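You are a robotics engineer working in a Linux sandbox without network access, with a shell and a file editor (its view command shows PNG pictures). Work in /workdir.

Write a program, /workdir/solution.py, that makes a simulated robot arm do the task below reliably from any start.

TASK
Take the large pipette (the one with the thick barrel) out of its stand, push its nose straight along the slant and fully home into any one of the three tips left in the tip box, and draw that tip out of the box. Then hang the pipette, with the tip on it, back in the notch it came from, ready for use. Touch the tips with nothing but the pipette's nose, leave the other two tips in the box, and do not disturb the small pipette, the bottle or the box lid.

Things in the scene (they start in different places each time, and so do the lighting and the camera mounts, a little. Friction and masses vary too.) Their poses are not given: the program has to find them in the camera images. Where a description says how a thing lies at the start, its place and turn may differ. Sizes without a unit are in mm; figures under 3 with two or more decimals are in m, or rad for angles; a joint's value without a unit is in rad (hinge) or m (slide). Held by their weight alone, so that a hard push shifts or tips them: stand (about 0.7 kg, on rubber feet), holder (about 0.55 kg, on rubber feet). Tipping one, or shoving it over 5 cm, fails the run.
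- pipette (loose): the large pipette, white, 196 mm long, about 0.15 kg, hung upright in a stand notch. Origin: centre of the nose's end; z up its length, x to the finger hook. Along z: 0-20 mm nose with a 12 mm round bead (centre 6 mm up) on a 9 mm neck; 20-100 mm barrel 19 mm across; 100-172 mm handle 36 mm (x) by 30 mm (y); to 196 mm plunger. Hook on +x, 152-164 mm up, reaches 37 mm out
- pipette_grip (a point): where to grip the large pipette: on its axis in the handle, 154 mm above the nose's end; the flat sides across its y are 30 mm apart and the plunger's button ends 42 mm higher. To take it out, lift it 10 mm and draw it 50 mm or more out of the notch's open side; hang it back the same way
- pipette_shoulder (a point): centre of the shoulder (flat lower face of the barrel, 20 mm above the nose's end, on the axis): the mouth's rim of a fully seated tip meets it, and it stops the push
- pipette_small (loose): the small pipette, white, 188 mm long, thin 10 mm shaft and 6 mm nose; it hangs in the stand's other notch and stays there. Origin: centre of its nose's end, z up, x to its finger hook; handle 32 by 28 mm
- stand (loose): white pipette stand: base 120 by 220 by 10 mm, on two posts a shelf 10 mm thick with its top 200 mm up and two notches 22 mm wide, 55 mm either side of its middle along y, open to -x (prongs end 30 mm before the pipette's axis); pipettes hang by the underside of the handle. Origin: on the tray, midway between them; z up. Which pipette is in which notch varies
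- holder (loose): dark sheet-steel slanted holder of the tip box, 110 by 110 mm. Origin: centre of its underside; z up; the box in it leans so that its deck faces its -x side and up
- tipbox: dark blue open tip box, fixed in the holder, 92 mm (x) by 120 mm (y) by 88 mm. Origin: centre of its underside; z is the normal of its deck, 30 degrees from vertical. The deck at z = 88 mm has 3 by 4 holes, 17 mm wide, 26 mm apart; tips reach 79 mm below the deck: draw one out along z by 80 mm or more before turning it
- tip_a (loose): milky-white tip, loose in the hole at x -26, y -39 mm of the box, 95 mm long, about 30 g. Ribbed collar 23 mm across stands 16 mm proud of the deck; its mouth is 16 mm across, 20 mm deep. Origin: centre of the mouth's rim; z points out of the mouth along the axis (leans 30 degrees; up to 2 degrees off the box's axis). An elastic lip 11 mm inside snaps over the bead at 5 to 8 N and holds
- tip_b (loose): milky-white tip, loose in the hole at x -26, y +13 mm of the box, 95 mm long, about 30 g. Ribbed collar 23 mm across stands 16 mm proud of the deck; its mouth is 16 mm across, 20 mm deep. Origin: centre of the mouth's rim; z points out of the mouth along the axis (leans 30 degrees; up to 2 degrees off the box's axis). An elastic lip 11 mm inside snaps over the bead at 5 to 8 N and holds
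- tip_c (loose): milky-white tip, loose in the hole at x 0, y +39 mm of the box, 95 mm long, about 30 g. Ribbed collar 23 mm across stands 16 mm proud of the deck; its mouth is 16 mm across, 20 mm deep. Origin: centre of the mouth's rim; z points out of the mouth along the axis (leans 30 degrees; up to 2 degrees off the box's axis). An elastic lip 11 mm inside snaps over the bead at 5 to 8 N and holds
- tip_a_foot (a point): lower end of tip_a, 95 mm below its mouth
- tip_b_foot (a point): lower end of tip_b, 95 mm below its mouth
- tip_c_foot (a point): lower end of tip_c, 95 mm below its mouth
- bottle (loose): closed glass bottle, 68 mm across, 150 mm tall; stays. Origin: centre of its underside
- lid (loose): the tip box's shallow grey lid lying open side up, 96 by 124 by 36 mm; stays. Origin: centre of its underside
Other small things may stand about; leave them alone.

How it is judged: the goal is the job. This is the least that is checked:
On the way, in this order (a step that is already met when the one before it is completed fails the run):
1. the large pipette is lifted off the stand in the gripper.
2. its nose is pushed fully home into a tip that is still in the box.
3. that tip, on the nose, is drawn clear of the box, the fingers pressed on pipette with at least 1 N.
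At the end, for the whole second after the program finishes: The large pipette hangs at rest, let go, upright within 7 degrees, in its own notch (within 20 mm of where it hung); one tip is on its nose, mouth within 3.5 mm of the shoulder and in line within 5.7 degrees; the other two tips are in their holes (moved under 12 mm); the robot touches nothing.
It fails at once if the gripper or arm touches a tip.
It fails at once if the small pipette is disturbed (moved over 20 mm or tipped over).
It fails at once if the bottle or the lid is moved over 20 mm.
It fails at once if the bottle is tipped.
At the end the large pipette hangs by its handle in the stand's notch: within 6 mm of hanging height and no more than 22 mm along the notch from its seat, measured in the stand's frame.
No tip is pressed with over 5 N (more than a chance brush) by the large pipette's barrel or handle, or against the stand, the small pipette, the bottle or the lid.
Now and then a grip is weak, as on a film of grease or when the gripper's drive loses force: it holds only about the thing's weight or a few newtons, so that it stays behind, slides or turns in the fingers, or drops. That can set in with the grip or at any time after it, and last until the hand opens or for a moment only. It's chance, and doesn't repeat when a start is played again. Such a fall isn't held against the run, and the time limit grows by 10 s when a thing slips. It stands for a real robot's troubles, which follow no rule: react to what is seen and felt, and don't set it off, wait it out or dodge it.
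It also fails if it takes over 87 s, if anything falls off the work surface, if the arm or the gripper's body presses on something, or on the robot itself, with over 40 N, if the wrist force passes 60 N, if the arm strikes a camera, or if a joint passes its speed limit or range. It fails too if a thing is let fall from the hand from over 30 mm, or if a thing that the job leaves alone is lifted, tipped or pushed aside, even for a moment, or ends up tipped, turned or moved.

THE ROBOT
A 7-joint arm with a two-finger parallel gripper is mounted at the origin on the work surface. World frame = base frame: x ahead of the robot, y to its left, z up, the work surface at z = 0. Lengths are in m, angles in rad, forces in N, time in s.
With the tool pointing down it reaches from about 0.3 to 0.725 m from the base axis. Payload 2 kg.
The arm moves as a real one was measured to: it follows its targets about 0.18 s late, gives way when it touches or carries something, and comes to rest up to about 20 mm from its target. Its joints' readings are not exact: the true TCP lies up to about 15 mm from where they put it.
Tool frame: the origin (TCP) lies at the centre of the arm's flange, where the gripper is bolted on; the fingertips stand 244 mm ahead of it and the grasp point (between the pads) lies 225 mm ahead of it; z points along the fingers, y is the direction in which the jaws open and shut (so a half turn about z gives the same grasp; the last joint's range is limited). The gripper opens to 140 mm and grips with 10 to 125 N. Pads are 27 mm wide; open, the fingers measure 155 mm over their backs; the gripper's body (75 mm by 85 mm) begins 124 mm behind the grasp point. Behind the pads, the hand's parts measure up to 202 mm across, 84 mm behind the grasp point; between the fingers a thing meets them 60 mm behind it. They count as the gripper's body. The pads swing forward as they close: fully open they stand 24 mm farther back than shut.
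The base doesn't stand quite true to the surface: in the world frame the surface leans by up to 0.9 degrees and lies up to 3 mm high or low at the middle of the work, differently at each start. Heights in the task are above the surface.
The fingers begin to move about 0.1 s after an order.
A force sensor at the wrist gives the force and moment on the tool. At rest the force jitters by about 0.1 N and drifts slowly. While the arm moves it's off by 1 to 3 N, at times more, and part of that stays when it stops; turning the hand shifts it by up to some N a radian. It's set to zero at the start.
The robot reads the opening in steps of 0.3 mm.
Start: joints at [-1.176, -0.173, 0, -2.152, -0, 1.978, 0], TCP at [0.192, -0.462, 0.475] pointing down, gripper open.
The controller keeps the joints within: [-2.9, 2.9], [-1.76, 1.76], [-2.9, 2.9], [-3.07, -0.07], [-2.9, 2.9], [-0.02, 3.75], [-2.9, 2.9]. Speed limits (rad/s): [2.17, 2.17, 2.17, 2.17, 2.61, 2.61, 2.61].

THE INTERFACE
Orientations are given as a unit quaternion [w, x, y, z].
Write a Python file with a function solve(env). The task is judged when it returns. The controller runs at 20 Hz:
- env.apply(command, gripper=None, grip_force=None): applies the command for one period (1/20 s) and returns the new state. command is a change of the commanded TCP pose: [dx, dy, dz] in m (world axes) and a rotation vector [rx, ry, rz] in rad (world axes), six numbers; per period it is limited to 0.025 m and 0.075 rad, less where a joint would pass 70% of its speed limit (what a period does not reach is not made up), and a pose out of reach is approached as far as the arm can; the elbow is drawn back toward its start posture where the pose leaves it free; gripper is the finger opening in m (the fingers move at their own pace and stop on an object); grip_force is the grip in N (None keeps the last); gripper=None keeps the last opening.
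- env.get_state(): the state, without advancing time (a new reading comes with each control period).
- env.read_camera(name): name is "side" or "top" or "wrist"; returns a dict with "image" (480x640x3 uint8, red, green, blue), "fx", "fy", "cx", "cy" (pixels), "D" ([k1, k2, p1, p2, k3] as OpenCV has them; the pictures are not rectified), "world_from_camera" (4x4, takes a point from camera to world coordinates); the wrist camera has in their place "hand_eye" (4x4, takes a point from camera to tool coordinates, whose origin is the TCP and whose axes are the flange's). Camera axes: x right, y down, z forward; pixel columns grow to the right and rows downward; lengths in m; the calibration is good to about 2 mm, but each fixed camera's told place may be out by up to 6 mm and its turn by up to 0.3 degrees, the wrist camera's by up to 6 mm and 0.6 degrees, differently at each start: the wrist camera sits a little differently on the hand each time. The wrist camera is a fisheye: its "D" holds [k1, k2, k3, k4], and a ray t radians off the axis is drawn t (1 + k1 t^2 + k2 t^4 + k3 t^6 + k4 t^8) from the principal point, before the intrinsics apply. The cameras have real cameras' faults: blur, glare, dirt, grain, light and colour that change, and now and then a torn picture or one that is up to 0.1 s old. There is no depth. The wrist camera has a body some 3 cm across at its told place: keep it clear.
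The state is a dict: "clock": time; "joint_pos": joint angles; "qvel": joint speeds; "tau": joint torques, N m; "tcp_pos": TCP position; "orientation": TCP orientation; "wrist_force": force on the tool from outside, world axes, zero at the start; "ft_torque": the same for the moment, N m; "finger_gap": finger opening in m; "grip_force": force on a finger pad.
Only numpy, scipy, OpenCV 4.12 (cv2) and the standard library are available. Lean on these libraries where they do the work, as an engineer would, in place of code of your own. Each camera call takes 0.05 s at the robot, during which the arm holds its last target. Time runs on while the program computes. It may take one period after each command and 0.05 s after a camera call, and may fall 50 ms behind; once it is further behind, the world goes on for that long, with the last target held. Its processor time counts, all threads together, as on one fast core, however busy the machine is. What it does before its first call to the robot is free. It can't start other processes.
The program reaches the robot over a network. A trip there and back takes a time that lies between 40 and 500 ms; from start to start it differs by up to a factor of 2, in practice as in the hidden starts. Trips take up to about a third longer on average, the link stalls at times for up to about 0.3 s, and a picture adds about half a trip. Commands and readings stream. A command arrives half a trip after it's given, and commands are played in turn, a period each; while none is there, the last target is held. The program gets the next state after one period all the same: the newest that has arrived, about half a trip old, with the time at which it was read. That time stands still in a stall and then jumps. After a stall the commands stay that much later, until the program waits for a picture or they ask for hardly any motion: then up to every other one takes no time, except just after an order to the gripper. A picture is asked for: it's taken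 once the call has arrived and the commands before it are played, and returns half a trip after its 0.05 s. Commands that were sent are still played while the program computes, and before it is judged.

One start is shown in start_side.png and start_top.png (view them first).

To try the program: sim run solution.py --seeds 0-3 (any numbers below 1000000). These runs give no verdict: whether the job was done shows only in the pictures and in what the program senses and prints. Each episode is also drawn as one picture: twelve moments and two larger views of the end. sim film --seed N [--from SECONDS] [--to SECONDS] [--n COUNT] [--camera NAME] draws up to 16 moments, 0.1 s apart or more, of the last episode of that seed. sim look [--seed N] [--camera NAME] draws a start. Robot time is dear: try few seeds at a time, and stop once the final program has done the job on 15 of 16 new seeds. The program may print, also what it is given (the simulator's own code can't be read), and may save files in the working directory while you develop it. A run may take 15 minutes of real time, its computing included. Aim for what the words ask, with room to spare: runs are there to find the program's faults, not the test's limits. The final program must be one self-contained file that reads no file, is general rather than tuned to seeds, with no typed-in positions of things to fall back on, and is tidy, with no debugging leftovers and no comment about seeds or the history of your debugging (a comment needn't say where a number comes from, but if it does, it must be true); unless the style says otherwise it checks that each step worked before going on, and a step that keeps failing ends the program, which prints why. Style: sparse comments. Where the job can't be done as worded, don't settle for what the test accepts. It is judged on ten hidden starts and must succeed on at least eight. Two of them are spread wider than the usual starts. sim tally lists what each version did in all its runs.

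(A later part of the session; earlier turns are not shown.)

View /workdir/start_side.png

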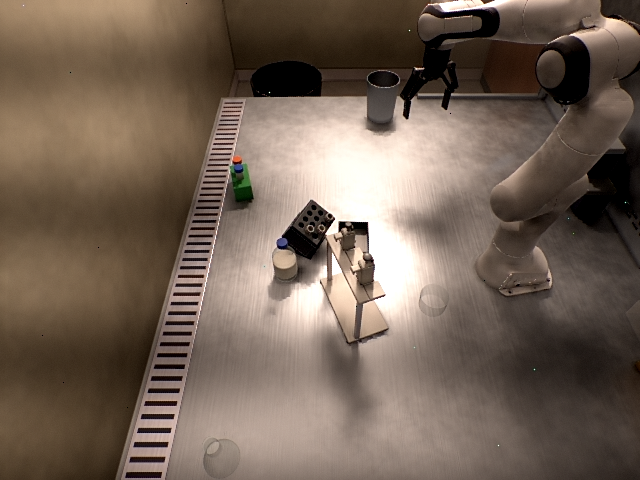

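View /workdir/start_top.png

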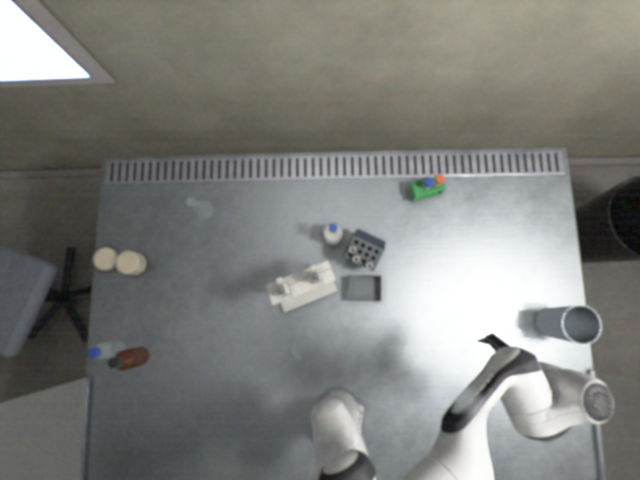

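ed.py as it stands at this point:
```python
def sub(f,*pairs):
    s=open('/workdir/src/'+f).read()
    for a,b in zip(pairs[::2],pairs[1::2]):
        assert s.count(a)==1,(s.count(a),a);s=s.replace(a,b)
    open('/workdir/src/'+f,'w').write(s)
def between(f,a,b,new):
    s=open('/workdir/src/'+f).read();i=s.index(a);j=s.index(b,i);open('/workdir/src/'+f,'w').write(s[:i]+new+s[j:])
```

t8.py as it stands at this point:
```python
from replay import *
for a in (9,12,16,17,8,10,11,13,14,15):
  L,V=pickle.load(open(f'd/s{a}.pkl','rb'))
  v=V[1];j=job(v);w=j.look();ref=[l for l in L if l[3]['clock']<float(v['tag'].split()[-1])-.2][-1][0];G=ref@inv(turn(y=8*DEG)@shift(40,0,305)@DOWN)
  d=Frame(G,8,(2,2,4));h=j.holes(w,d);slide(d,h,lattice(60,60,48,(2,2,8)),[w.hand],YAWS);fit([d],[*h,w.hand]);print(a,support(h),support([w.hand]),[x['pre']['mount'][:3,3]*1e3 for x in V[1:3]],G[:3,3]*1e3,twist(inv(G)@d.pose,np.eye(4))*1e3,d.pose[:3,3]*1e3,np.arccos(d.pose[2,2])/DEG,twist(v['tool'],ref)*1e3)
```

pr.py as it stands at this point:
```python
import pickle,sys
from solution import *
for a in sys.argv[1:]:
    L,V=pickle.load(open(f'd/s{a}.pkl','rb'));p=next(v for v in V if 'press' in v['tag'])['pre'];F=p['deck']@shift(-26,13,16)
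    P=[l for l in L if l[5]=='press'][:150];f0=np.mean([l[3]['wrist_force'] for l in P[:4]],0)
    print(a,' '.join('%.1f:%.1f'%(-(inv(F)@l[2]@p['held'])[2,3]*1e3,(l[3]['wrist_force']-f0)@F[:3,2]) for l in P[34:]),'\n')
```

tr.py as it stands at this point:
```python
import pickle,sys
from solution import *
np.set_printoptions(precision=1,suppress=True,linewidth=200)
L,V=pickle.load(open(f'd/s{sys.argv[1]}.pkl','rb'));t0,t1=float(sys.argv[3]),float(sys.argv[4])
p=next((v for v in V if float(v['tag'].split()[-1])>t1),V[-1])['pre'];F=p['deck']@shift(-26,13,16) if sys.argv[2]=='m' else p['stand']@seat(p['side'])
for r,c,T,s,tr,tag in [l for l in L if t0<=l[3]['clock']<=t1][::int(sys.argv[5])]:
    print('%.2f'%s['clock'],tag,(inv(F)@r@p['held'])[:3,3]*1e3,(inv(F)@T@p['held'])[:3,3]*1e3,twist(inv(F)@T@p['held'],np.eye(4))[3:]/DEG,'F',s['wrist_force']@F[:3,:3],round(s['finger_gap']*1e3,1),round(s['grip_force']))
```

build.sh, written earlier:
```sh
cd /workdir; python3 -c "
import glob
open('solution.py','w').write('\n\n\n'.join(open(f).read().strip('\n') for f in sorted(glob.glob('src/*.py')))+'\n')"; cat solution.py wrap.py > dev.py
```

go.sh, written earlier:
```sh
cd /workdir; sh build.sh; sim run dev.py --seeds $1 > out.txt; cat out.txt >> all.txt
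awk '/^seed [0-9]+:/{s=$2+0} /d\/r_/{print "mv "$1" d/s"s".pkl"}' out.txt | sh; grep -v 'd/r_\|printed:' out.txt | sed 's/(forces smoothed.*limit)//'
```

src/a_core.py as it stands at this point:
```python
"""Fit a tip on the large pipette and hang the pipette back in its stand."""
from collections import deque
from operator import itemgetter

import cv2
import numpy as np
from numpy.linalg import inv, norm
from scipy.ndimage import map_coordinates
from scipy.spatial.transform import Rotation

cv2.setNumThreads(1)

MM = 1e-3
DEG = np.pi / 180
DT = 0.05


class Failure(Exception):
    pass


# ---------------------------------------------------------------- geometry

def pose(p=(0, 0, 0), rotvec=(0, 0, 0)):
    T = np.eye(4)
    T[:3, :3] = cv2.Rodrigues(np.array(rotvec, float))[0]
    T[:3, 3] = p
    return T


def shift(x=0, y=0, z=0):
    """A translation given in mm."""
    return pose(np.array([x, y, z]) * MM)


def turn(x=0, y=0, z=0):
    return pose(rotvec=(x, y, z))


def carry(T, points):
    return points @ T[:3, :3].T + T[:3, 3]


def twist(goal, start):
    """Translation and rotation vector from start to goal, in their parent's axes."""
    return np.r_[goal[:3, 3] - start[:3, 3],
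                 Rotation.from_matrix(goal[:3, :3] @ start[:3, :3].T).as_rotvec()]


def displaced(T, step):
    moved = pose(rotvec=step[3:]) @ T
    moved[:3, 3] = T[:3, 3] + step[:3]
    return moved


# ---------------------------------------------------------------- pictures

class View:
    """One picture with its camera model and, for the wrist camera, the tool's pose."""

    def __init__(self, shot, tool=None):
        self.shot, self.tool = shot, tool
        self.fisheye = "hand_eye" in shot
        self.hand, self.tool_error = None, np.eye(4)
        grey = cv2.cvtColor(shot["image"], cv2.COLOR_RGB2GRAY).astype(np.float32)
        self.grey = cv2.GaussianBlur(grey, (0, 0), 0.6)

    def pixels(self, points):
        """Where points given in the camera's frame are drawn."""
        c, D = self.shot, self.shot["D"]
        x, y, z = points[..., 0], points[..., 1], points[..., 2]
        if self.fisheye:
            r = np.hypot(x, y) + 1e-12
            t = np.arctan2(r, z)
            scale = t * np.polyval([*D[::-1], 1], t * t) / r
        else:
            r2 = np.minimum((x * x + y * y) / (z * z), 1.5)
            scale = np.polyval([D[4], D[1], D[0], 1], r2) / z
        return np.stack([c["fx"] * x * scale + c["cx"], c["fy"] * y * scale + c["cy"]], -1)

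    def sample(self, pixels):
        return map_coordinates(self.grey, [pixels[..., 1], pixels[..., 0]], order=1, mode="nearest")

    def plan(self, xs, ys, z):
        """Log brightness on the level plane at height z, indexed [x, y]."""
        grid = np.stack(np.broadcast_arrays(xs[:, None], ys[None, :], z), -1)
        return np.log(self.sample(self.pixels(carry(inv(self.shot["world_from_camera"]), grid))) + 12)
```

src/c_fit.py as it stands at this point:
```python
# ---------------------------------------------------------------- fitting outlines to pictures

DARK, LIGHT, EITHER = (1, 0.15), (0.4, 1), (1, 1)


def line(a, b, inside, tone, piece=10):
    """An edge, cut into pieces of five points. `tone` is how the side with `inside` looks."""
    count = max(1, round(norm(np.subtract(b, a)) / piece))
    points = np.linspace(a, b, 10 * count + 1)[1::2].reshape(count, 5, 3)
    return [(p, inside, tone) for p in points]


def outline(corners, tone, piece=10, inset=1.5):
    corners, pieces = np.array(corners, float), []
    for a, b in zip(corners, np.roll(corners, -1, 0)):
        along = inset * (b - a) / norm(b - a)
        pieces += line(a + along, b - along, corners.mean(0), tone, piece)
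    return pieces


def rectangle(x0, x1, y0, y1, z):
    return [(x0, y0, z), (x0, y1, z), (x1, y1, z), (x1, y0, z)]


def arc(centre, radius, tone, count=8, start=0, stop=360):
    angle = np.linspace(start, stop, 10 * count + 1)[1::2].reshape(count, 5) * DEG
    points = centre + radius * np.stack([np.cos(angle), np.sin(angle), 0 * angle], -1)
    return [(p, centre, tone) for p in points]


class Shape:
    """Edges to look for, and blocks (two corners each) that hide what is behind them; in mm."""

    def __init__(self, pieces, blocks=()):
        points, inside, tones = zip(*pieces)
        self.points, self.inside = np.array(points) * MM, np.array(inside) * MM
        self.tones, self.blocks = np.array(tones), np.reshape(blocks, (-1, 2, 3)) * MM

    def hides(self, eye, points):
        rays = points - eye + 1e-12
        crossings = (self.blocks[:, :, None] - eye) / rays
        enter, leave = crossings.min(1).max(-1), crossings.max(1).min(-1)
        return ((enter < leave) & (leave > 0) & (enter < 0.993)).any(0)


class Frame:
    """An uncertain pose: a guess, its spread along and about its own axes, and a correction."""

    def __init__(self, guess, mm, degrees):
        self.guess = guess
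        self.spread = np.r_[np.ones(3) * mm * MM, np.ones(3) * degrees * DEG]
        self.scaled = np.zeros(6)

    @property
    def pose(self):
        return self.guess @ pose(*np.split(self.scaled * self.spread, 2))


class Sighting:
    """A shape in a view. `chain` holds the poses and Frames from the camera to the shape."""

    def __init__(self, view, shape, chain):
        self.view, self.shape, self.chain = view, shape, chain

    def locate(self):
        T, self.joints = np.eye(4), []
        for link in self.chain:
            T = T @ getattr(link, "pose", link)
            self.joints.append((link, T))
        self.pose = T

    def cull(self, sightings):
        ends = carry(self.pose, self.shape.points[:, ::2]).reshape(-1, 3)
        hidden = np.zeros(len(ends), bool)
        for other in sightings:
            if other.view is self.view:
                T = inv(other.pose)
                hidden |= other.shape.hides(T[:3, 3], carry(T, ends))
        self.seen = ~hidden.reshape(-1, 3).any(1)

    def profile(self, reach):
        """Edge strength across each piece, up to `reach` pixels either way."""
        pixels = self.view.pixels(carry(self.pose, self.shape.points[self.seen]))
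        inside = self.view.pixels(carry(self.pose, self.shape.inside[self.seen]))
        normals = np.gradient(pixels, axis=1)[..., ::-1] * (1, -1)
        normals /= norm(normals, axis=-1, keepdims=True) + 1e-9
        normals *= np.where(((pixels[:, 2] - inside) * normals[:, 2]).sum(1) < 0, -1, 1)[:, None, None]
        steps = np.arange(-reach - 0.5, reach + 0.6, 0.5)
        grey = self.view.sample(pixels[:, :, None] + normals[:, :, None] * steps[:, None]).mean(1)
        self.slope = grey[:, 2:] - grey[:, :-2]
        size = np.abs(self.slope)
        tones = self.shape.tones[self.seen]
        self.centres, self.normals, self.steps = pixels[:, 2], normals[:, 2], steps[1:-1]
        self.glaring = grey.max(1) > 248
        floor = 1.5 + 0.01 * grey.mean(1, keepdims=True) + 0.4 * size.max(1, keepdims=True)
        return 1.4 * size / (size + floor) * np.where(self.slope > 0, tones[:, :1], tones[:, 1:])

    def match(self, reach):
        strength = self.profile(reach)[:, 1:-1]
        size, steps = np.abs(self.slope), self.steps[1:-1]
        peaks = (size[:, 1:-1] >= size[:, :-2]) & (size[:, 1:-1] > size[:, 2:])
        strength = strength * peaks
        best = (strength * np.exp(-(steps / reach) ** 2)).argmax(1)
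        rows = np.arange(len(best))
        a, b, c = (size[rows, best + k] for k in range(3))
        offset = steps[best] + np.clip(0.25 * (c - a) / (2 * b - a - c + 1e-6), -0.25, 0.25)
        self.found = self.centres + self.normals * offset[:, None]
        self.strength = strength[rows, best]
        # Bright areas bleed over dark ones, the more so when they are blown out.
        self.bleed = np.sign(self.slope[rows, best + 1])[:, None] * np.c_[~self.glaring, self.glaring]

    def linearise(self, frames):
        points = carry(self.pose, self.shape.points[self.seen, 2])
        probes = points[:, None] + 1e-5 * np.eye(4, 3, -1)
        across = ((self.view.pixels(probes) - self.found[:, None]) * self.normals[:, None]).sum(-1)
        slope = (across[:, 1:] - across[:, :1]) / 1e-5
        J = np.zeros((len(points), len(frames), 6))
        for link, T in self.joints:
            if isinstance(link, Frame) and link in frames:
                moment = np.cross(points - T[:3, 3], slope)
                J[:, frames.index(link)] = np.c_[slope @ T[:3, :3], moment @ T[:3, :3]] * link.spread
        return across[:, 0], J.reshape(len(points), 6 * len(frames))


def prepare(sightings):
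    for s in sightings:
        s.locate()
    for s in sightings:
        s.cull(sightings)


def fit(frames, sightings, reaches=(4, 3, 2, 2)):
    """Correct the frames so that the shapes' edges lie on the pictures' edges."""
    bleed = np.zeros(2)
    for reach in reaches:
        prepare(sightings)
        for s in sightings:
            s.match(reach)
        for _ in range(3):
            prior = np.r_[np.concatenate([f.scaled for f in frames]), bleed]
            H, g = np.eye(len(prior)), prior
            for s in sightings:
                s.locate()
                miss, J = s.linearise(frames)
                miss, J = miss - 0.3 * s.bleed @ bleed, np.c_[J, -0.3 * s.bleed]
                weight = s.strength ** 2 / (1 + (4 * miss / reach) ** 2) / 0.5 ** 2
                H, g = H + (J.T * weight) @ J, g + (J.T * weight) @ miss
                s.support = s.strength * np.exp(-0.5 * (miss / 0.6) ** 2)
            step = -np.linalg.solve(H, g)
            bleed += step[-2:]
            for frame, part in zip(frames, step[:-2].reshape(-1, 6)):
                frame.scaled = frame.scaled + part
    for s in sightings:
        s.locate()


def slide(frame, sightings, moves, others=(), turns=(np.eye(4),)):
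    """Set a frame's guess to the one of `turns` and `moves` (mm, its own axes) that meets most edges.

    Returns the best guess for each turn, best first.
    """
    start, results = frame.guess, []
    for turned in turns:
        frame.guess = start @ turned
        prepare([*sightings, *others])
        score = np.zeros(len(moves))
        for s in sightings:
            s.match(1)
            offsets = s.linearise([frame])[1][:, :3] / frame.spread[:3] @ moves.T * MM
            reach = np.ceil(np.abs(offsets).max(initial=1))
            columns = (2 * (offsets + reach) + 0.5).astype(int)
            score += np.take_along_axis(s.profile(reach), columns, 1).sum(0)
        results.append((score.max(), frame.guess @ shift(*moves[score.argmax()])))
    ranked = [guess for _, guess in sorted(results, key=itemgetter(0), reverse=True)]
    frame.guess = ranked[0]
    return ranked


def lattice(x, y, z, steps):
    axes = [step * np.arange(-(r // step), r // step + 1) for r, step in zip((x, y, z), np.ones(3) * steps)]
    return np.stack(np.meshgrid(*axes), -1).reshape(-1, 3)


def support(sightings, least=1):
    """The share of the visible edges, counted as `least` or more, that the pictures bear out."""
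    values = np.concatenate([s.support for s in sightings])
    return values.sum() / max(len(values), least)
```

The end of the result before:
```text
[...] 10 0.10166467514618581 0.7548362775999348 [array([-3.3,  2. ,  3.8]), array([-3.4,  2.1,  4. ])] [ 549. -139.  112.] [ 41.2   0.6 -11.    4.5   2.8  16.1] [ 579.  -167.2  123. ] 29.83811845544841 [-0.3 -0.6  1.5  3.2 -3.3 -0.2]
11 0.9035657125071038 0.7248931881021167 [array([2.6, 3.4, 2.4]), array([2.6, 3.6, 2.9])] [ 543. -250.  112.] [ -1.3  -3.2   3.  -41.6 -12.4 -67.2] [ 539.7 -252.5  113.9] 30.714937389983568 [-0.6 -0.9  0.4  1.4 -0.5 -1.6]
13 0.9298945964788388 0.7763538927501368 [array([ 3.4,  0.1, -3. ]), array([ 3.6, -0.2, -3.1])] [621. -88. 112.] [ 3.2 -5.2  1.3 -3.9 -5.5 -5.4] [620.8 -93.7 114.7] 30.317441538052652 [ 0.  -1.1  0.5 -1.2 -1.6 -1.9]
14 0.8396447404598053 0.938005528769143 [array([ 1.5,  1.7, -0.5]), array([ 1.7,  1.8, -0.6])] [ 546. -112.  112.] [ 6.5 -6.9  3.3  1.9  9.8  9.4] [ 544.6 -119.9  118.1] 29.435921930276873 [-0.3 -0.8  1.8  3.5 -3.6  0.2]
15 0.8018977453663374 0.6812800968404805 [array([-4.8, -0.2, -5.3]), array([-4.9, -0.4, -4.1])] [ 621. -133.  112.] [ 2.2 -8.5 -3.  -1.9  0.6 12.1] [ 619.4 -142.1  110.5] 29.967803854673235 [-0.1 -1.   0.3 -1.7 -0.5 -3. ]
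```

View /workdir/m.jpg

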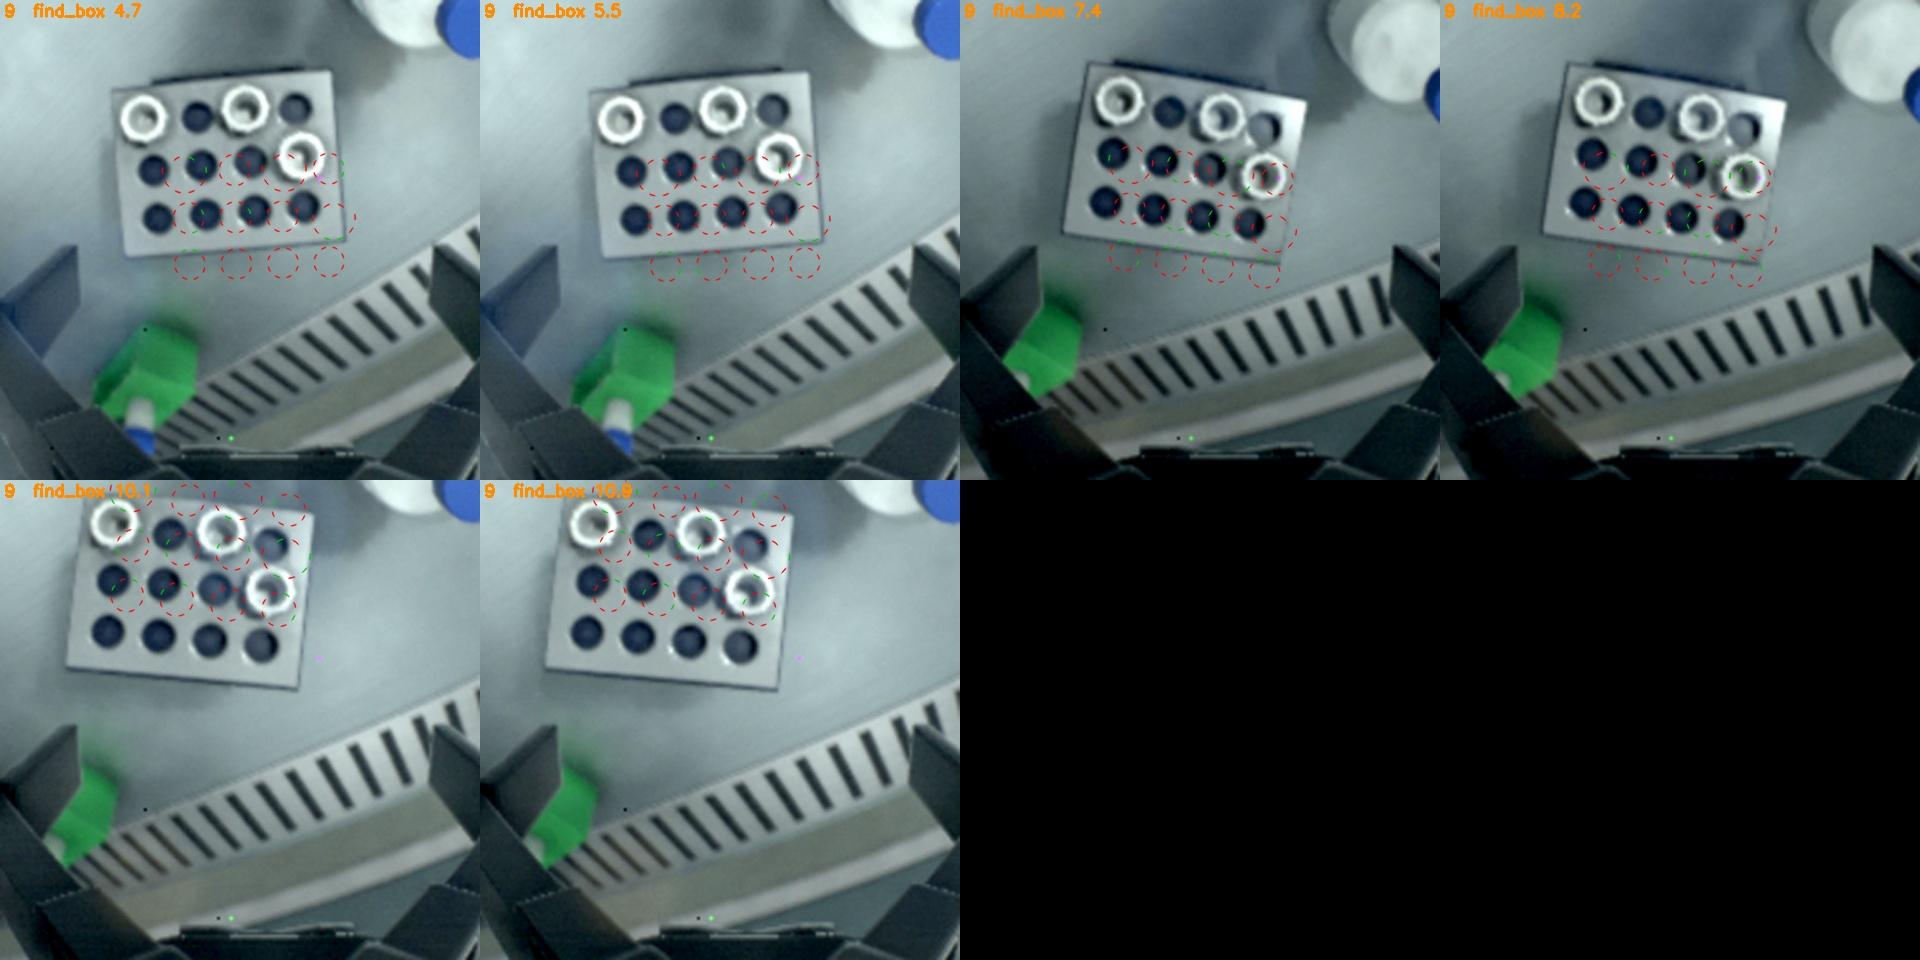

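```bash
cd /workdir; export OPENBLAS_NUM_THREADS=1; python3 - <<'E'
from ed import *
sub('a_core.py','''(0, 0), 0.6)
''','''(0, 0), 0.6)
        gx, gy = (cv2.Sobel(self.grey, cv2.CV_32F, *order) / 8 for order in ((1, 0), (0, 1)))
        size = cv2.magnitude(gx, gy)
        weight = edge_weight(size, cv2.dilate(size, np.ones((5, 5))), self.grey)
        self.edges = gx * weight, gy * weight
''','class View:','''def edge_weight(size, largest_nearby, grey):
    """Scales a brightness slope so that any clear edge counts about 1."""
    return 1.4 / (size + 0.4 * largest_nearby + 0.01 * grey + 1.5)


class View:''','''    def sample(self''','''    def flow(self, points):
        """The points' pixels, and their derivatives by the points' x, y and z."""
        pixels = self.pixels(points[:, None] + 1e-5 * np.eye(4, 3, -1))
        return pixels[:, 0], (pixels[:, 1:] - pixels[:, :1]) / 1e-5

    def sample(self''')
between('c_fit.py','    def profile','        J = np.zeros((len(points)','''    def trace(self):
        """Pixels of the visible pieces, and their outward normals."""
        pixels = self.view.pixels(carry(self.pose, self.shape.points[self.seen]))
        inside = self.view.pixels(carry(self.pose, self.shape.inside[self.seen]))
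        normals = np.gradient(pixels, axis=1)[..., ::-1] * (1, -1)
        normals /= norm(normals, axis=-1, keepdims=True) + 1e-9
        normals[((pixels[:, 2] - inside) * normals[:, 2]).sum(1) < 0] *= -1
        return pixels, normals

    def score(self, moves):
        """How much edge the shape meets after each of some shifts, given in the camera's axes."""
        if not self.seen.any():
            return np.zeros(len(moves))
        centres, flow = self.view.flow(carry(self.pose, self.shape.points[self.seen, 2]))
        u, v = (np.float32(centres[:, k, None] + flow[..., k] @ moves.T) for k in (0, 1))
        normals, tones = np.float32(self.trace()[1][:, 2]), self.shape.tones[self.seen]
        across = sum(cv2.remap(self.view.edges[k], u, v, cv2.INTER_LINEAR) * normals[:, k, None] for k in (0, 1))
        return tones[:, 0] @ np.maximum(across, 0) ** 2 + tones[:, 1] @ np.minimum(across, 0) ** 2

    def match(self, reach):
        """Find each piece's edge in the picture, up to `reach` pixels to either side."""
        pixels, normals = self.trace()
        steps = np.arange(-reach - 0.5, reach + 0.6, 0.5)
        grey = self.view.sample(pixels[:, :, None] + normals[:, :, None] * steps[:, None]).mean(1)
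        slope, steps = grey[:, 2:] - grey[:, :-2], steps[2:-2]
        size, tones = np.abs(slope), self.shape.tones[self.seen]
        strength = size * edge_weight(size, size.max(1, keepdims=True), grey[:, 1:-1])
        strength *= np.where(slope > 0, tones[:, :1], tones[:, 1:])
        strength = strength[:, 1:-1] * (size[:, 1:-1] >= size[:, :-2]) * (size[:, 1:-1] > size[:, 2:])
        best = (strength * np.exp(-(steps / reach) ** 2)).argmax(1)
        rows = np.arange(len(best))
        a, b, c = (size[rows, best + k] for k in range(3))
        offset = steps[best] + np.clip(0.25 * (c - a) / (2 * b - a - c + 1e-6), -0.25, 0.25)
        self.normals, self.strength = normals[:, 2], strength[rows, best]
        self.found = pixels[:, 2] + self.normals * offset[:, None]
        # Bright areas bleed over dark ones, by another amount where they are blown out.
        glaring = grey.max(1) > 248
        self.bleed = np.sign(slope[rows, best + 1])[:, None] * np.c_[~glaring, glaring]

    def linearise(self, frames):
        points = carry(self.pose, self.shape.points[self.seen, 2])
        pixels, flow = self.view.flow(points)
        slope = (flow * self.normals[:, None]).sum(-1)
''')
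sub('c_fit.py','return across[:, 0], J','return ((pixels - self.found) * self.normals).sum(1), J')
between('c_fit.py','        score = np.zeros(len(moves))\n        for s in sightings:','        results.append','''        score = sum(s.score(moves @ T[:3, :3].T * MM) for s in sightings for link, T in s.joints if link is frame)
''')
E
sh build.sh; python3 t8.py | cut -c1-22,110-200; time python3 replay.py 0 1 8 10 11 13 14 15 | cut -c1-250
```

```text
   bad take measure_held 15.6 -4.8 1.9 13.3 [10.9 -0.3 -7.6]
   bad aim measure_held 22.4 0.4 2.6 6.3 [ 6.2 -0.4 -1.1]
   bad press measure_held 28.2 3.6 2.9 9.7 [ 8.6 -0.2 -4.4]
   bad draw_out measure_held 32.0 -3.8 11.9 4.9 [ 3.8 -0.  -3.2]
0 [(51, 0.3, ''), (56, 1.1, ''), (55, 0.6, ''), (55, 0.8, ''), (59, 0.9, ''), (47, 0.5, '')] deck 0.77 [14.7 47.9 17.6] lip [ 1.6 -0.3] home -19.6 slip err [2.7 7.3]
   bad aim measure_held 21.9 -4.7 0 4.2 [0.7 0.1 4.1]
   bad aim measure_held 21.9 4.3 -0.9 4.7 [ 1.3 -0.1 -4.3]
1 [(66, 0.7, ''), (73, 1.4, ''), (74, 1.3, ''), (69, 0.9, ''), (71, 1.3, ''), (62, 0.2, '')] deck 0.79 [28.9 65.5 72.3] lip [ 1.3 -1. ] home -21.5 slip err [1.2 3.2]
   bad press measure_held 30.1 4.5 -0.2 4.1 [-0.2 -0.3 -4. ]
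   bad hang measure_held 38.4 -3.9 1.4 4.2 [ 2.2 -0.5  3.6]
8 [(71, 0.4, ''), (60, 0.3, ''), (59, -0.2, ''), (61, 0.6, ''), (65, 0.6, ''), (69, 1.0, '')] deck 0.83 [10.6 75.8 63.6] lip [ 1.1 -0.6] home -20.6 slip err [2.4 3.8]
   bad take measure_held 17.0 21.9 0 5.5 [-0.2  0.3 -5.1]
   bad aim measure_held 23.1 3.9 1.9 4.7 [ 3.2 -0.2 -3.4]
10 [(71, -0.0, ''), (79, -0.0, ''), (77, 0.1, ''), (76, -0.3, ''), (83, -0.1, ''), (71, 0.2, '')] deck 0.89 [13.3 75.7 80.8] lip [ 1.3 -0.6] home -21.2 slip err [1.2 3.9]
11 [(71, 0.1, ''), (75, 1.1, ''), (75, 1.0, ''), (79, 1.6, ''), (78, 1.4, ''), (77, 1.0, ''), (59, 0.8, '')] deck 0.82 [ 5.6 65.3 54.5] lip [2.1 1.4] home -21.6 slip err [1.4 3.4]
   bad aim measure_held 22.5 4.8 1.7 5.0 [ 2.8 -0.3 -4.1]
   bad draw_out measure_held 33.5 4.3 1.5 4.4 [ 2.4 -0.  -3.7]
13 [(67, 0.2, ''), (70, 0.6, ''), (69, 0.6, ''), (69, 0.8, ''), (67, 0.9, ''), (59, 0.7, '')] deck 0.86 [ 5.4 78.6 78.7] lip [ 1.2 -0.4] home -20.4 slip err [1.3 3.6]
   bad aim measure_held 23.1 4.8 0.5 4.1 [ 0.5 -0.2 -3.9]
   bad hang measure_held 35.9 -1.1 -30.6 5.4 [ 0.6  0.2 -4.9]
   bad hang measure_held 35.9 2.3 -2.5 5.4 [ 0.7  0.  -4.9]
14 [(66, -0.0, ''), (70, 2.1, ''), (70, 1.6, ''), (68, 2.3, ''), (64, 1.7, ''), (54, 0.8, '')] deck 0.79 [16.3 79.1 76.6] lip [ 0.7 -1.1] home -22.3 slip err [2.2 4.5]
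   bad take measure_held 16.4 4.1 1.6 4.5 [ 3.   0.2 -3.4]
15 [(60, -0.6, ''), (70, 1.0, ''), (71, 0.9, ''), (71, 1.1, ''), (68, 1.4, ''), (68, 1.1, ''), (55, 0.6, '')] deck 0.81 [21.4 82.2 76.6] lip [ 1.3 -0.8] home -21.4 slip err [1.7 3.1]
Traceback (most recent call last):
  File "/workdir/t8.py", line 5, in <module>
    d=Frame(G,8,(2,2,4));h=j.holes(w,d);slide(d,h,lattice(60,60,48,(2,2,8)),[w.hand],YAWS);fit([d],[*h,w.hand]);print(a,support(h),support([w.hand]),[x['pre']['mount'][:3,3]*1e3 for x in V[1:3]],G[:3,3]*1e3,twist(inv(G)@d.pose,np.eye(4))*1e3,d.pose[:3,3]*1e3,np.arccos(d.pose[2,2])/DEG,twist(v['tool'],ref)*1e3)
                                        ~~~~~^^^^^^^^^^^^^^^^^^^^^^^^^^^^^^^^^^^^^^^^^^^^^
  File "/workdir/solution.py", line 342, in slide
    score = sum(s.score(moves @ T[:3, :3].T * MM) for s in sightings for link, T in s.joints if link is frame)
  File "/workdir/solution.py", line 342, in <genexpr>
    score = sum(s.score(moves @ T[:3, :3].T * MM) for s in sightings for link, T in s.joints if link is frame)
                ~~~~~~~^^^^^^^^^^^^^^^^^^^^^^^^^^
  File "/workdir/solution.py", line 266, in score
    across = sum(cv2.remap(self.view.edges[k], u, v, cv2.INTER_LINEAR) * normals[:, k, None] for k in (0, 1))
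  File "/workdir/solution.py", line 266, in <genexpr>
    across = sum(cv2.remap(self.view.edges[k], u, v, cv2.INTER_LINEAR) * normals[:, k, None] for k in (0, 1))
                 ~~~~~~~~~^^^^^^^^^^^^^^^^^^^^^^^^^^^^^^^^^^^^^^^^^^^^
cv2.error: OpenCV(4.12.0) /io/opencv/modules/imgproc/src/imgwarp.cpp:1713: error: (-215:Assertion failed) dst.cols < SHRT_MAX && dst.rows < SHRT_MAX && src.cols < SHRT_MAX && src.rows < SHRT_MAX in function 'remap'


real	0m16.077s
user	0m15.619s
sys	0m0.409s
```

```bash
cd /workdir; export OPENBLAS_NUM_THREADS=1; sed -i 's/lattice(60,60,48/lattice(40,40,16/' t8.py; python3 t8.py | cut -c1-9 | xargs; sh go.sh 9,12,16,17
```

```text
9 0.94043 12 0.7199 16 0.8732 17 0.8993 8 0.86594 10 0.9131 11 0.9027 13 0.9296 14 0.8335 15 0.8014
seed 9: ran (51.49 s, 1.61 s of it while the program computed)
  peaks : {'wrist_N': 5.15, 'joint_speed': 0.47}
    4.7 find_box  [94] side None 
    9.1 find_stand  [49, 44, 52, 48] side 1 
    11.8 watch_stand dstand [ 0.5 -2.2  1.7 -0.3 -0.1 -0. ] [41, 57, 68] side 1 [ 0.8 -0.1 -0.   0.  -0.   8.3]
    14.5 watch_stand dstand [ 0.   0.1 -0.2 -0.  -0.  -0.1] [61, 72] side 1 [ 0.8  0.  -0.   0.1  0.   8.2]
    16.9 measure_held grip [-0.8 -0.   1.3  0.1 -5.2 -0.2] nose [-14.7  -0.2 379.6] [71, 71, 69, 69, 54] gap 28.2 N 60
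    16.9 fit_shelf [ 0.2 -0.6 -0.   0.   0.  -0.1] 0.83
    18.4 take None
    22.5 measure_held grip [-0.8 -0.   1.2  0.1 -5.  -0. ] nose [-14.2  -0.2 379.6] [74, 74, 73, 67, 56] gap 28.2 N 60
    24.6 measure_held grip [-0.8  0.1  1.2 -0.1 -4.9  0.2] nose [-14.    0.3 379.6] [73, 75, 75, 69, 60] gap 28.2 N 60
    26.8 measure_held grip [-0.8  0.1  1.1 -0.  -4.9  0.2] nose [-14.    0.2 379.6] [76, 76, 75, 64, 53] gap 28.2 N 60
    26.8 aim ddeck [ 0.9  3.   0.2 -0.   0.2 -0.1] [76, 76, 75, 64, 53, 87] side 1 
    31.6 measure_held grip [-0.9  0.1  1.1 -0.2 -5.1  0.1] nose [-14.6   0.4 379.5] [76, 76, 75, 60, 56] gap 28.2 N 60
    31.6 press True [  0.8  -0.4 -17.9] q [-0.1 -0.2  0.2 -2.5 -0.7  2.6  1.2]
    35.3 measure_held grip [-0.8 -0.   1.2 -0.  -5.1 -0.1] nose [-14.5   0.1 379.6] [72, 72, 70, 58, 54] gap 28.2 N 60
    35.3 draw_out  [72, 72, 70, 58, 54, 6] side 1 True
    38.7 measure_held grip [-0.8 -0.1  1.2  0.1 -5.1 -0.3] nose [-14.5  -0.4 379.6] [70, 70, 69, 70, 55] gap 28.2 N 60
    38.7 fetch_tip True
    41.0 measure_held grip [-0.8  0.   1.1  0.2 -5.1 -0. ] nose [-14.4  -0.4 379.5] [57, 55, 53, 48, 59] gap 28.2 N 60
    41.0 fit_shelf [ 0.2  0.7 -0.   0.   0.1  0. ] 0.81
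    45.4 measure_held grip [-0.7 -0.   1.3  0.1 -4.9 -0.2] nose [-13.7  -0.3 379.7] [73, 73, 72, 56, 55] gap 28.2 N 60
    45.4 fit_shelf [-0.1 -1.1  0.4 -0.  -0.1 -0. ] 0.83
    47.9 lower [  4.9  55.  100. ]
    48.6 hang dstand [ 0.2  0.7 -0.   0.   0.1  0. ] [73, 73, 72, 56, 55, 83] side 1 
    50.1 watch_stand dstand [-0.4 -1.4 -0.1  0.  -0.2 -0.1] [65, 66] side 1 [-0.2  1.1  0.  -0.  -0.  -0.6]
    Done: the pipette hangs in its notch with a tip on it.
seed 12: ran (49.38 s, 1.62 s of it while the program computed)
  peaks : {'wrist_N': 5.24, 'joint_speed': 0.43}
    4.3 find_box  [72] side None 
    8.8 find_stand  [59, 62, 47, 60] side -1 
    11.6 watch_stand dstand [-1.8 -2.1 -2.9 -0.4  0.  -0. ] [62, 41, 66] side -1 [ 0.2 -0.2 -0.  -0.1 -0.1 -7.2]
    13.6 watch_stand dstand [-0.6  0.4 -0.7 -0.   0.   0.1] [65, 75] side -1 [ 0.3 -0.6 -0.  -0.3 -0.2 -7.2]
    15.8 measure_held grip [-1.   0.1  1.5 -0.  -0.2  0.7] nose [ -1.4   0.2 380.5] [64, 66, 62, 56, 55] gap 28.2 N 59
    15.8 fit_shelf [ 0.6 -0.4  0.2  0.  -0.  -0. ] 0.72
    17.3 take None
    20.6 measure_held grip [-1.2  0.1  1.5  0.1 -0.1  0.8] nose [ -1.4  -0.1 380.5] [54, 56, 55, 48, 49] gap 28.2 N 59
    22.7 measure_held grip [-1.1  0.   1.5 -0.  -0.2  0.8] nose [ -1.5   0.1 380.5] [60, 62, 63, 55, 45] gap 28.2 N 59
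    24.7 measure_held grip [-1.2  0.   1.5  0.  -0.1  0.8] nose [ -1.5  -0.  380.5] [59, 63, 64, 55, 54] gap 28.2 N 59
    24.7 aim ddeck [ 1.1 -1.2  0.2 -0.1 -0.  -0.1] [59, 63, 64, 55, 54, 55] side -1 
    30.5 measure_held grip [-1.1  0.1  1.5  0.  -0.1  0.8] nose [ -1.2   0.1 380.5] [59, 62, 62, 51, 53] gap 28.2 N 60
    30.5 press True [  0.5   1.5 -21.7] q [-0.1 -0.8  0.  -2.9 -0.3  2.5  0.6]
    34.2 measure_held grip [-1.1  0.1  1.5  0.  -0.   0.8] nose [ -1.1   0.  380.5] [55, 55, 53, 49, 53] gap 28.2 N 59
    34.2 draw_out  [55, 55, 53, 49, 53, 6] side -1 True
    36.9 measure_held grip [-1.1  0.1  1.4 -0.  -0.2  0.9] nose [ -1.5   0.2 380.4] [65, 67, 57, 67, 52] gap 28.2 N 59
    36.9 fetch_tip True
    39.1 measure_held grip [-1.1  0.1  1.6 -0.1 -0.1  0.7] nose [ -1.4   0.4 380.6] [57, 58, 54, 51, 48] gap 28.2 N 59
    39.1 fit_shelf [ 0.5  0.6  0.5  0.  -0.1 -0. ] 0.86
    43.3 measure_held grip [-1.   0.1  1.5 -0.1 -0.   0.8] nose [ -1.1   0.2 380.5] [63, 63, 59, 52, 55] gap 28.2 N 59
    43.3 fit_shelf [ 0.1 -0.8 -0.2  0.   0.  -0. ] 0.71
    45.9 lower [  3.8 -54.4  99.4]
    46.5 hang dstand [ 0.5  0.6  0.5  0.  -0.1 -0. ] [63, 63, 59, 52, 55, 71] side -1 
    48.0 watch_stand dstand [ 0.2 -0.6 -0.8  0.  -0.  -0. ] [71, 75] side -1 [-0.8  0.4 -0.  -0.  -0.1 -0.9]
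    Done: the pipette hangs in its notch with a tip on it.
seed 16: ran (48.45 s, 1.55 s of it while the program computed)
  peaks : {'wrist_N': 4.11, 'joint_speed': 0.41}
    4.5 find_box  [89] side None 
    8.7 find_stand  [57, 59, 48, 61] side -1 
    11.5 watch_stand dstand [-2.5 -1.4 -1.8 -0.2 -0.1  0.2] [61, 41, 68] side -1 [ 0.6  0.2 -0.  -0.   0.   5.1]
    13.3 watch_stand dstand [-0.8  0.5  0.1  0.   0.1 -0. ] [61, 64] side -1 [ 0.6  0.2 -0.1 -0.   0.   5. ]
    15.4 measure_held grip [-0.9 -0.1  0.8  0.1 -5.1  0.6] nose [-14.5  -0.6 379.2] [67, 67, 64, 59, 50] gap 28.5 N 60
    15.4 fit_shelf [ 0.5 -0.1  0.1 -0.  -0.   0.1] 0.71
    16.8 take None
    20.0 measure_held grip [-0.7 -0.2  0.8  0.  -4.9  0.3] nose [-13.8  -0.4 379.2] [67, 68, 68, 60, 53] gap 28.5 N 60
    22.4 measure_held grip [-0.8 -0.2  0.8  0.  -5.   0.3] nose [-14.2  -0.4 379.2] [65, 65, 67, 57, 60] gap 28.5 N 60
    24.4 measure_held grip [-0.8 -0.2  0.7  0.1 -4.9  0.2] nose [-14.1  -0.4 379.2] [66, 66, 66, 56, 59] gap 28.5 N 60
    24.4 aim ddeck [ 1.3  3.8  0.1 -0.1  0.1  0.1] [66, 66, 66, 56, 59, 90] side -1 
    29.2 measure_held grip [-0.7 -0.2  0.8  0.1 -4.9  0.2] nose [-14.   -0.4 379.3] [65, 66, 63, 55, 55] gap 28.5 N 60
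    29.2 press True [  1.4   0.3 -18.6] q [-0.3 -0.3  0.1 -2.6 -0.3  2.9  0.5]
    32.7 measure_held grip [-0.8 -0.2  0.7 -0.  -5.   0.3] nose [-14.1  -0.2 379.2] [67, 67, 66, 58, 56] gap 28.5 N 60
    32.7 draw_out  [67, 67, 66, 58, 56, 6] side -1 True
    35.2 measure_held grip [-0.9 -0.1  0.7  0.1 -4.9  0.7] nose [-14.2  -0.4 379.1] [69, 69, 66, 61, 46] gap 28.5 N 59
    35.2 fetch_tip True
    37.3 measure_held grip [-0.9 -0.2  0.6  0.1 -4.9  0.2] nose [-14.1  -0.6 379.1] [59, 58, 59, 51, 52] gap 28.5 N 59
    37.3 fit_shelf [ 1.4  0.3  0.5 -0.   0.  -0.1] 0.87
    42.1 measure_held grip [-0.9 -0.   0.8  0.1 -5.   0.7] nose [-14.2  -0.3 379.2] [66, 67, 56, 68, 53] gap 28.5 N 60
    42.1 fit_shelf [-0.4 -0.8  0.  -0.  -0.   0.1] 0.74
    44.6 lower [  4.  -55.2  99.4]
    45.6 hang dstand [ 1.4  0.3  0.5 -0.   0.  -0.1] [66, 67, 56, 68, 53, 74] side -1 
    47.0 watch_stand dstand [-0.6 -0.5 -0.4 -0.  -0.1  0.1] [65, 71] side -1 [ 0.4 -0.1  0.  -0.  -0.1 -1. ]
    Done: the pipette hangs in its notch with a tip on it.
seed 17: ran (51.88 s, 1.68 s of it while the program computed)
  peaks : {'wrist_N': 4.7, 'joint_speed': 0.46}
    3.9 find_box  [90] side None 
    8.2 find_stand  [53, 45, 57, 55] side 1 
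    11.0 watch_stand dstand [ 2.4 -1.5 -0.5 -0.3  0.3 -0.2] [41, 59, 70] side 1 [ 2.  -0.   0.   0.1  0.   2.6]
    13.2 watch_stand dstand [-0.4  0.3 -0.1 -0.   0.1 -0. ] [60, 70] side 1 [ 1.7 -0.   0.   0.1 -0.   2. ]
    14.1 watch_stand dstand [-0.   0.1  0.1  0.   0.   0. ] [61, 71] side 1 [ 1.6  0.1  0.   0.1 -0.   2.5]
    16.7 measure_held grip [-1.  -0.   0.8  0.  -5.2  0.1] nose [-15.   -0.1 379.2] [70, 71, 67, 68, 52] gap 28.2 N 60
    16.7 fit_shelf [ 0.5 -0.1  0.2 -0.1  0.1  0.1] 0.82
    18.2 take None
    21.9 measure_held grip [-1.  -0.1  0.7  0.1 -5.1 -0.1] nose [-14.6  -0.4 379.1] [70, 70, 70, 61, 52] gap 28.2 N 60
    24.4 measure_held grip [-1.1 -0.1  0.6  0.1 -5.  -0. ] nose [-14.5  -0.5 379. ] [71, 73, 73, 54, 53] gap 28.2 N 60
    26.3 measure_held grip [-1.1 -0.1  0.6  0.1 -5.   0. ] nose [-14.6  -0.4 379. ] [73, 74, 74, 55, 53] gap 28.2 N 60
    26.3 aim ddeck [ 0.   2.3  0.1 -0.   0.1 -0.1] [73, 74, 74, 55, 53, 81] side 1 
    31.9 measure_held grip [-1.2 -0.1  0.6  0.1 -5.1 -0.1] nose [-14.7  -0.3 379. ] [70, 71, 72, 52, 53] gap 28.2 N 60
    31.9 press True [  1.7   1.2 -20. ] q [-0.3 -0.6 -0.1 -2.9 -0.2  2.9  0.3]
    35.8 measure_held grip [-1.1 -0.1  0.7  0.  -5.1 -0.1] nose [-14.8  -0.3 379. ] [71, 71, 71, 70, 52] gap 28.2 N 60
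    35.8 draw_out  [71, 71, 71, 70, 52, 8] side 1 True
    38.7 measure_held grip [-0.9 -0.1  0.7  0.  -5.1  0.2] nose [-14.7  -0.2 379.1] [69, 67, 66, 57, 48] gap 28.2 N 60
    38.7 fetch_tip True
    41.1 measure_held grip [-0.9 -0.1  0.8  0.1 -5.1  0.2] nose [-14.6  -0.3 379.2] [69, 67, 64, 66, 50] gap 28.2 N 60
    41.1 fit_shelf [-0.1  0.2  0.7  0.  -0.  -0. ] 0.81
    45.8 measure_held grip [-1.  -0.   0.7  0.  -5.1  0.2] nose [-14.6  -0.1 379.1] [70, 70, 64, 58, 53] gap 28.2 N 60
    45.8 fit_shelf [ 0.2 -0.3 -0.2 -0.1  0.1  0. ] 0.83
    48.4 lower [ 4.1 54.9 99.3]
    49.0 hang dstand [-0.1  0.2  0.7  0.  -0.  -0. ] [70, 70, 64, 58, 53, 83] side 1 
    50.5 watch_stand dstand [ 0.5 -0.1 -0.2 -0.   0.1  0.1] [66, 69] side 1 [-0.8 -0.3 -0.   0.1 -0.1  0.1]
    Done: the pipette hangs in its notch with a tip on it.
seed 9 drawn, picture: /workdir/pics/film_46_9.png
seed 12 drawn, picture: /workdir/pics/film_46_12.png
seed 16 drawn, picture: /workdir/pics/film_46_16.png
seed 17 drawn, picture: /workdir/pics/film_46_17.png
4 run
```

```bash
cd /workdir; sed -i 's/P\[34:\]/P[44:]/' pr.py; python3 pr.py 9 12 16 17; python3 tr.py 9 m 30.8 33 2
```

```text
9 11.3:0.2 11.3:0.3 11.5:0.5 11.7:0.6 11.9:0.6 12.1:0.9 12.2:1.3 12.2:1.7 12.3:1.6 12.3:1.7 12.4:2.1 12.4:2.3 12.5:2.6 12.5:2.9 12.5:3.1 12.6:3.1 12.6:3.1 12.7:3.6 12.7:3.6 12.8:3.6 12.8:3.7 12.9:3.8 13.0:4.2 13.1:4.4 13.1:4.6 13.1:4.8 13.1:5.0 13.1:5.4 13.1:5.5 13.1:5.9 13.2:6.0 13.2:6.0 13.4:5.8 13.7:5.6 14.2:4.3 14.9:3.4 15.7:1.8 17.1:-0.1 18.8:1.9 19.0:4.0 19.0:4.4 19.0:4.3 19.0:4.7 19.0:4.0 18.9:3.8 

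12 13.2:-0.1 13.2:-0.0 13.2:-0.0 13.4:0.1 13.5:0.0 13.8:-0.3 14.0:0.0 14.1:0.0 14.3:0.3 14.5:0.4 14.6:0.5 14.7:0.6 14.8:1.0 14.8:1.3 14.9:1.4 14.9:1.6 14.9:1.6 15.0:1.7 15.0:2.3 15.1:2.2 15.2:2.5 15.3:2.2 15.4:1.9 15.6:1.9 15.9:1.7 16.3:1.6 16.6:1.8 16.8:2.7 16.9:3.0 16.9:2.9 16.9:3.0 16.9:3.3 16.9:3.4 17.0:3.7 17.0:3.8 17.0:3.5 17.2:3.9 17.2:4.6 17.3:4.8 17.3:4.7 17.3:5.0 17.3:5.2 17.3:5.4 17.3:5.4 17.3:5.4 17.3:5.4 17.3:5.4 18.2:3.4 18.5:5.3 19.0:1.5 19.8:1.7 20.7:0.3 21.7:-0.3 22.5:0.6 22.8:4.4 22.8:4.0 22.8:3.5 22.8:3.4 22.8:3.2 22.8:3.2 

16 11.6:0.3 11.7:0.1 11.9:0.4 12.2:0.5 12.4:0.6 12.7:0.9 12.8:1.1 12.9:1.4 12.9:1.5 12.9:1.6 13.0:1.7 13.0:1.8 13.1:2.2 13.1:2.2 13.2:2.9 13.2:2.8 13.3:2.7 13.3:3.1 13.3:3.2 13.4:3.4 13.5:3.7 13.5:3.6 13.6:3.9 13.6:4.1 13.7:3.9 13.8:4.4 13.9:4.6 13.9:4.8 14.0:4.5 14.0:5.0 14.0:5.2 14.0:3.5 14.3:5.0 14.6:4.7 15.1:2.6 15.9:2.5 16.8:1.2 18.3:0.5 19.2:1.3 19.6:3.6 19.6:4.1 19.6:4.0 19.6:4.1 19.6:3.9 19.6:3.8 

17 12.7:0.3 12.7:0.4 12.7:0.2 12.9:0.4 13.0:0.6 13.2:0.8 13.3:1.0 13.4:1.1 13.5:1.1 13.6:1.0 13.8:0.9 13.9:1.1 14.1:0.8 14.2:0.9 14.2:0.9 14.2:0.9 14.2:0.9 14.7:2.3 14.8:2.1 14.8:2.0 14.8:2.0 14.8:2.4 14.8:2.6 14.9:2.5 14.9:2.9 15.0:3.0 15.0:3.2 15.1:3.0 15.2:3.6 15.2:3.6 15.3:3.5 15.3:3.9 15.4:4.6 15.4:4.6 15.5:4.8 15.5:5.0 15.5:4.2 15.6:5.0 15.7:5.5 15.8:5.9 15.8:5.9 15.8:6.1 15.8:6.5 15.9:4.8 16.1:4.1 16.5:2.8 17.2:2.1 18.0:1.0 19.3:-1.5 20.6:1.2 21.2:2.9 21.2:4.9 21.2:5.0 21.2:4.8 21.2:4.6 21.2:4.5 

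30.83 press [  0.7  -0.6 -17.8] [  2.3  -1.2 -14.9] [-0.1 -0.1  0.1] F [-0.6  0.6  2.5] 28.2 60
30.93 press [  0.7  -0.6 -18. ] [  1.3  -1.9 -17.1] [-0.1  0.   0.1] F [ 0.7  1.  -1. ] 28.2 60
31.03 press [  0.7  -0.6 -18.2] [  1.9  -1.2 -19. ] [-0.   0.   0.2] F [-0.6  0.7  3.1] 28.2 60
31.13 press [  0.7  -0.6 -18.2] [  2.  -1. -19.] [0.  0.  0.2] F [-0.9 -0.2  3.3] 28.2 60
31.24 press [  0.7  -0.6 -18.2] [  1.9  -1.  -19. ] [0.  0.  0.2] F [-1.  -0.2  3. ] 28.2 60
31.33 measure_held [  1.9  -1.  -18.9] [  2.  -1. -19.] [0.  0.1 0.1] F [-0.8 -0.2  3. ] 28.2 60
31.43 measure_held [  1.9  -1.  -18.9] [  1.9  -1.  -18.9] [0.1 0.1 0.1] F [-0.9 -0.5  2.9] 28.2 60
31.76 draw_out [  1.9  -1.  -18.3] [  1.9  -0.8 -18.9] [0.1 0.1 0.1] F [-0.8 -0.5  1. ] 28.2 60
31.87 draw_out [  1.9  -1.  -16.5] [  2.   -0.8 -18.8] [0.1 0.1 0.1] F [-0.9 -0.5  0.1] 28.2 60
31.97 draw_out [  1.9  -1.  -13.7] [  2.   -1.  -18.3] [0.1 0.1 0.1] F [-0.2  0.3 -1.5] 28.2 60
32.07 draw_out [  1.9  -1.  -10.3] [  2.1  -1.  -16.9] [0.  0.  0.1] F [-0.5  0.5 -1.8] 28.2 60
32.17 draw_out [ 1.9 -1.  -6.5] [  2.4  -1.  -14.2] [-0.  -0.   0.1] F [-1.2  0.1 -1.7] 28.2 60
32.27 draw_out [ 1.9 -1.  -2.9] [  2.9  -1.1 -10.6] [-0.1 -0.1  0.1] F [-1.  -0.  -1.4] 28.2 60
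32.35 draw_out [ 1.9 -1.   0.3] [ 3.3 -1.1 -7.1] [-0.1 -0.1  0.1] F [-1.4  0.4 -1.5] 28.2 60
32.46 draw_out [ 1.9 -1.   2.6] [ 3.9 -1.2 -2.3] [-0.1 -0.1  0.1] F [-1.  -0.1 -1.1] 28.2 60
32.58 draw_out [ 1.9 -1.   3.8] [ 4.4 -1.3  2.2] [-0.1 -0.2  0. ] F [-1.4  0.1 -0.9] 28.2 60
32.67 draw_out [ 1.9 -1.   4.3] [ 4.4 -1.3  4.7] [-0.1 -0.2  0. ] F [-1.2  0.3 -1.6] 28.2 60
32.77 draw_out [ 1.9 -1.   6.8] [ 4.3 -1.3  6.2] [-0.1 -0.2  0. ] F [-0.6  0.1 -1.4] 28.2 60
32.86 draw_out [ 1.9 -1.  11.5] [ 4.1 -1.4  6.4] [-0.1 -0.2  0.1] F [-0.3  0.5 -1.3] 28.2 60
32.97 draw_out [ 1.9 -1.  18.5] [ 3.2 -1.3  6.6] [-0.  -0.   0.1] F [-0.4  0.1 -1.7] 28.2 60
```

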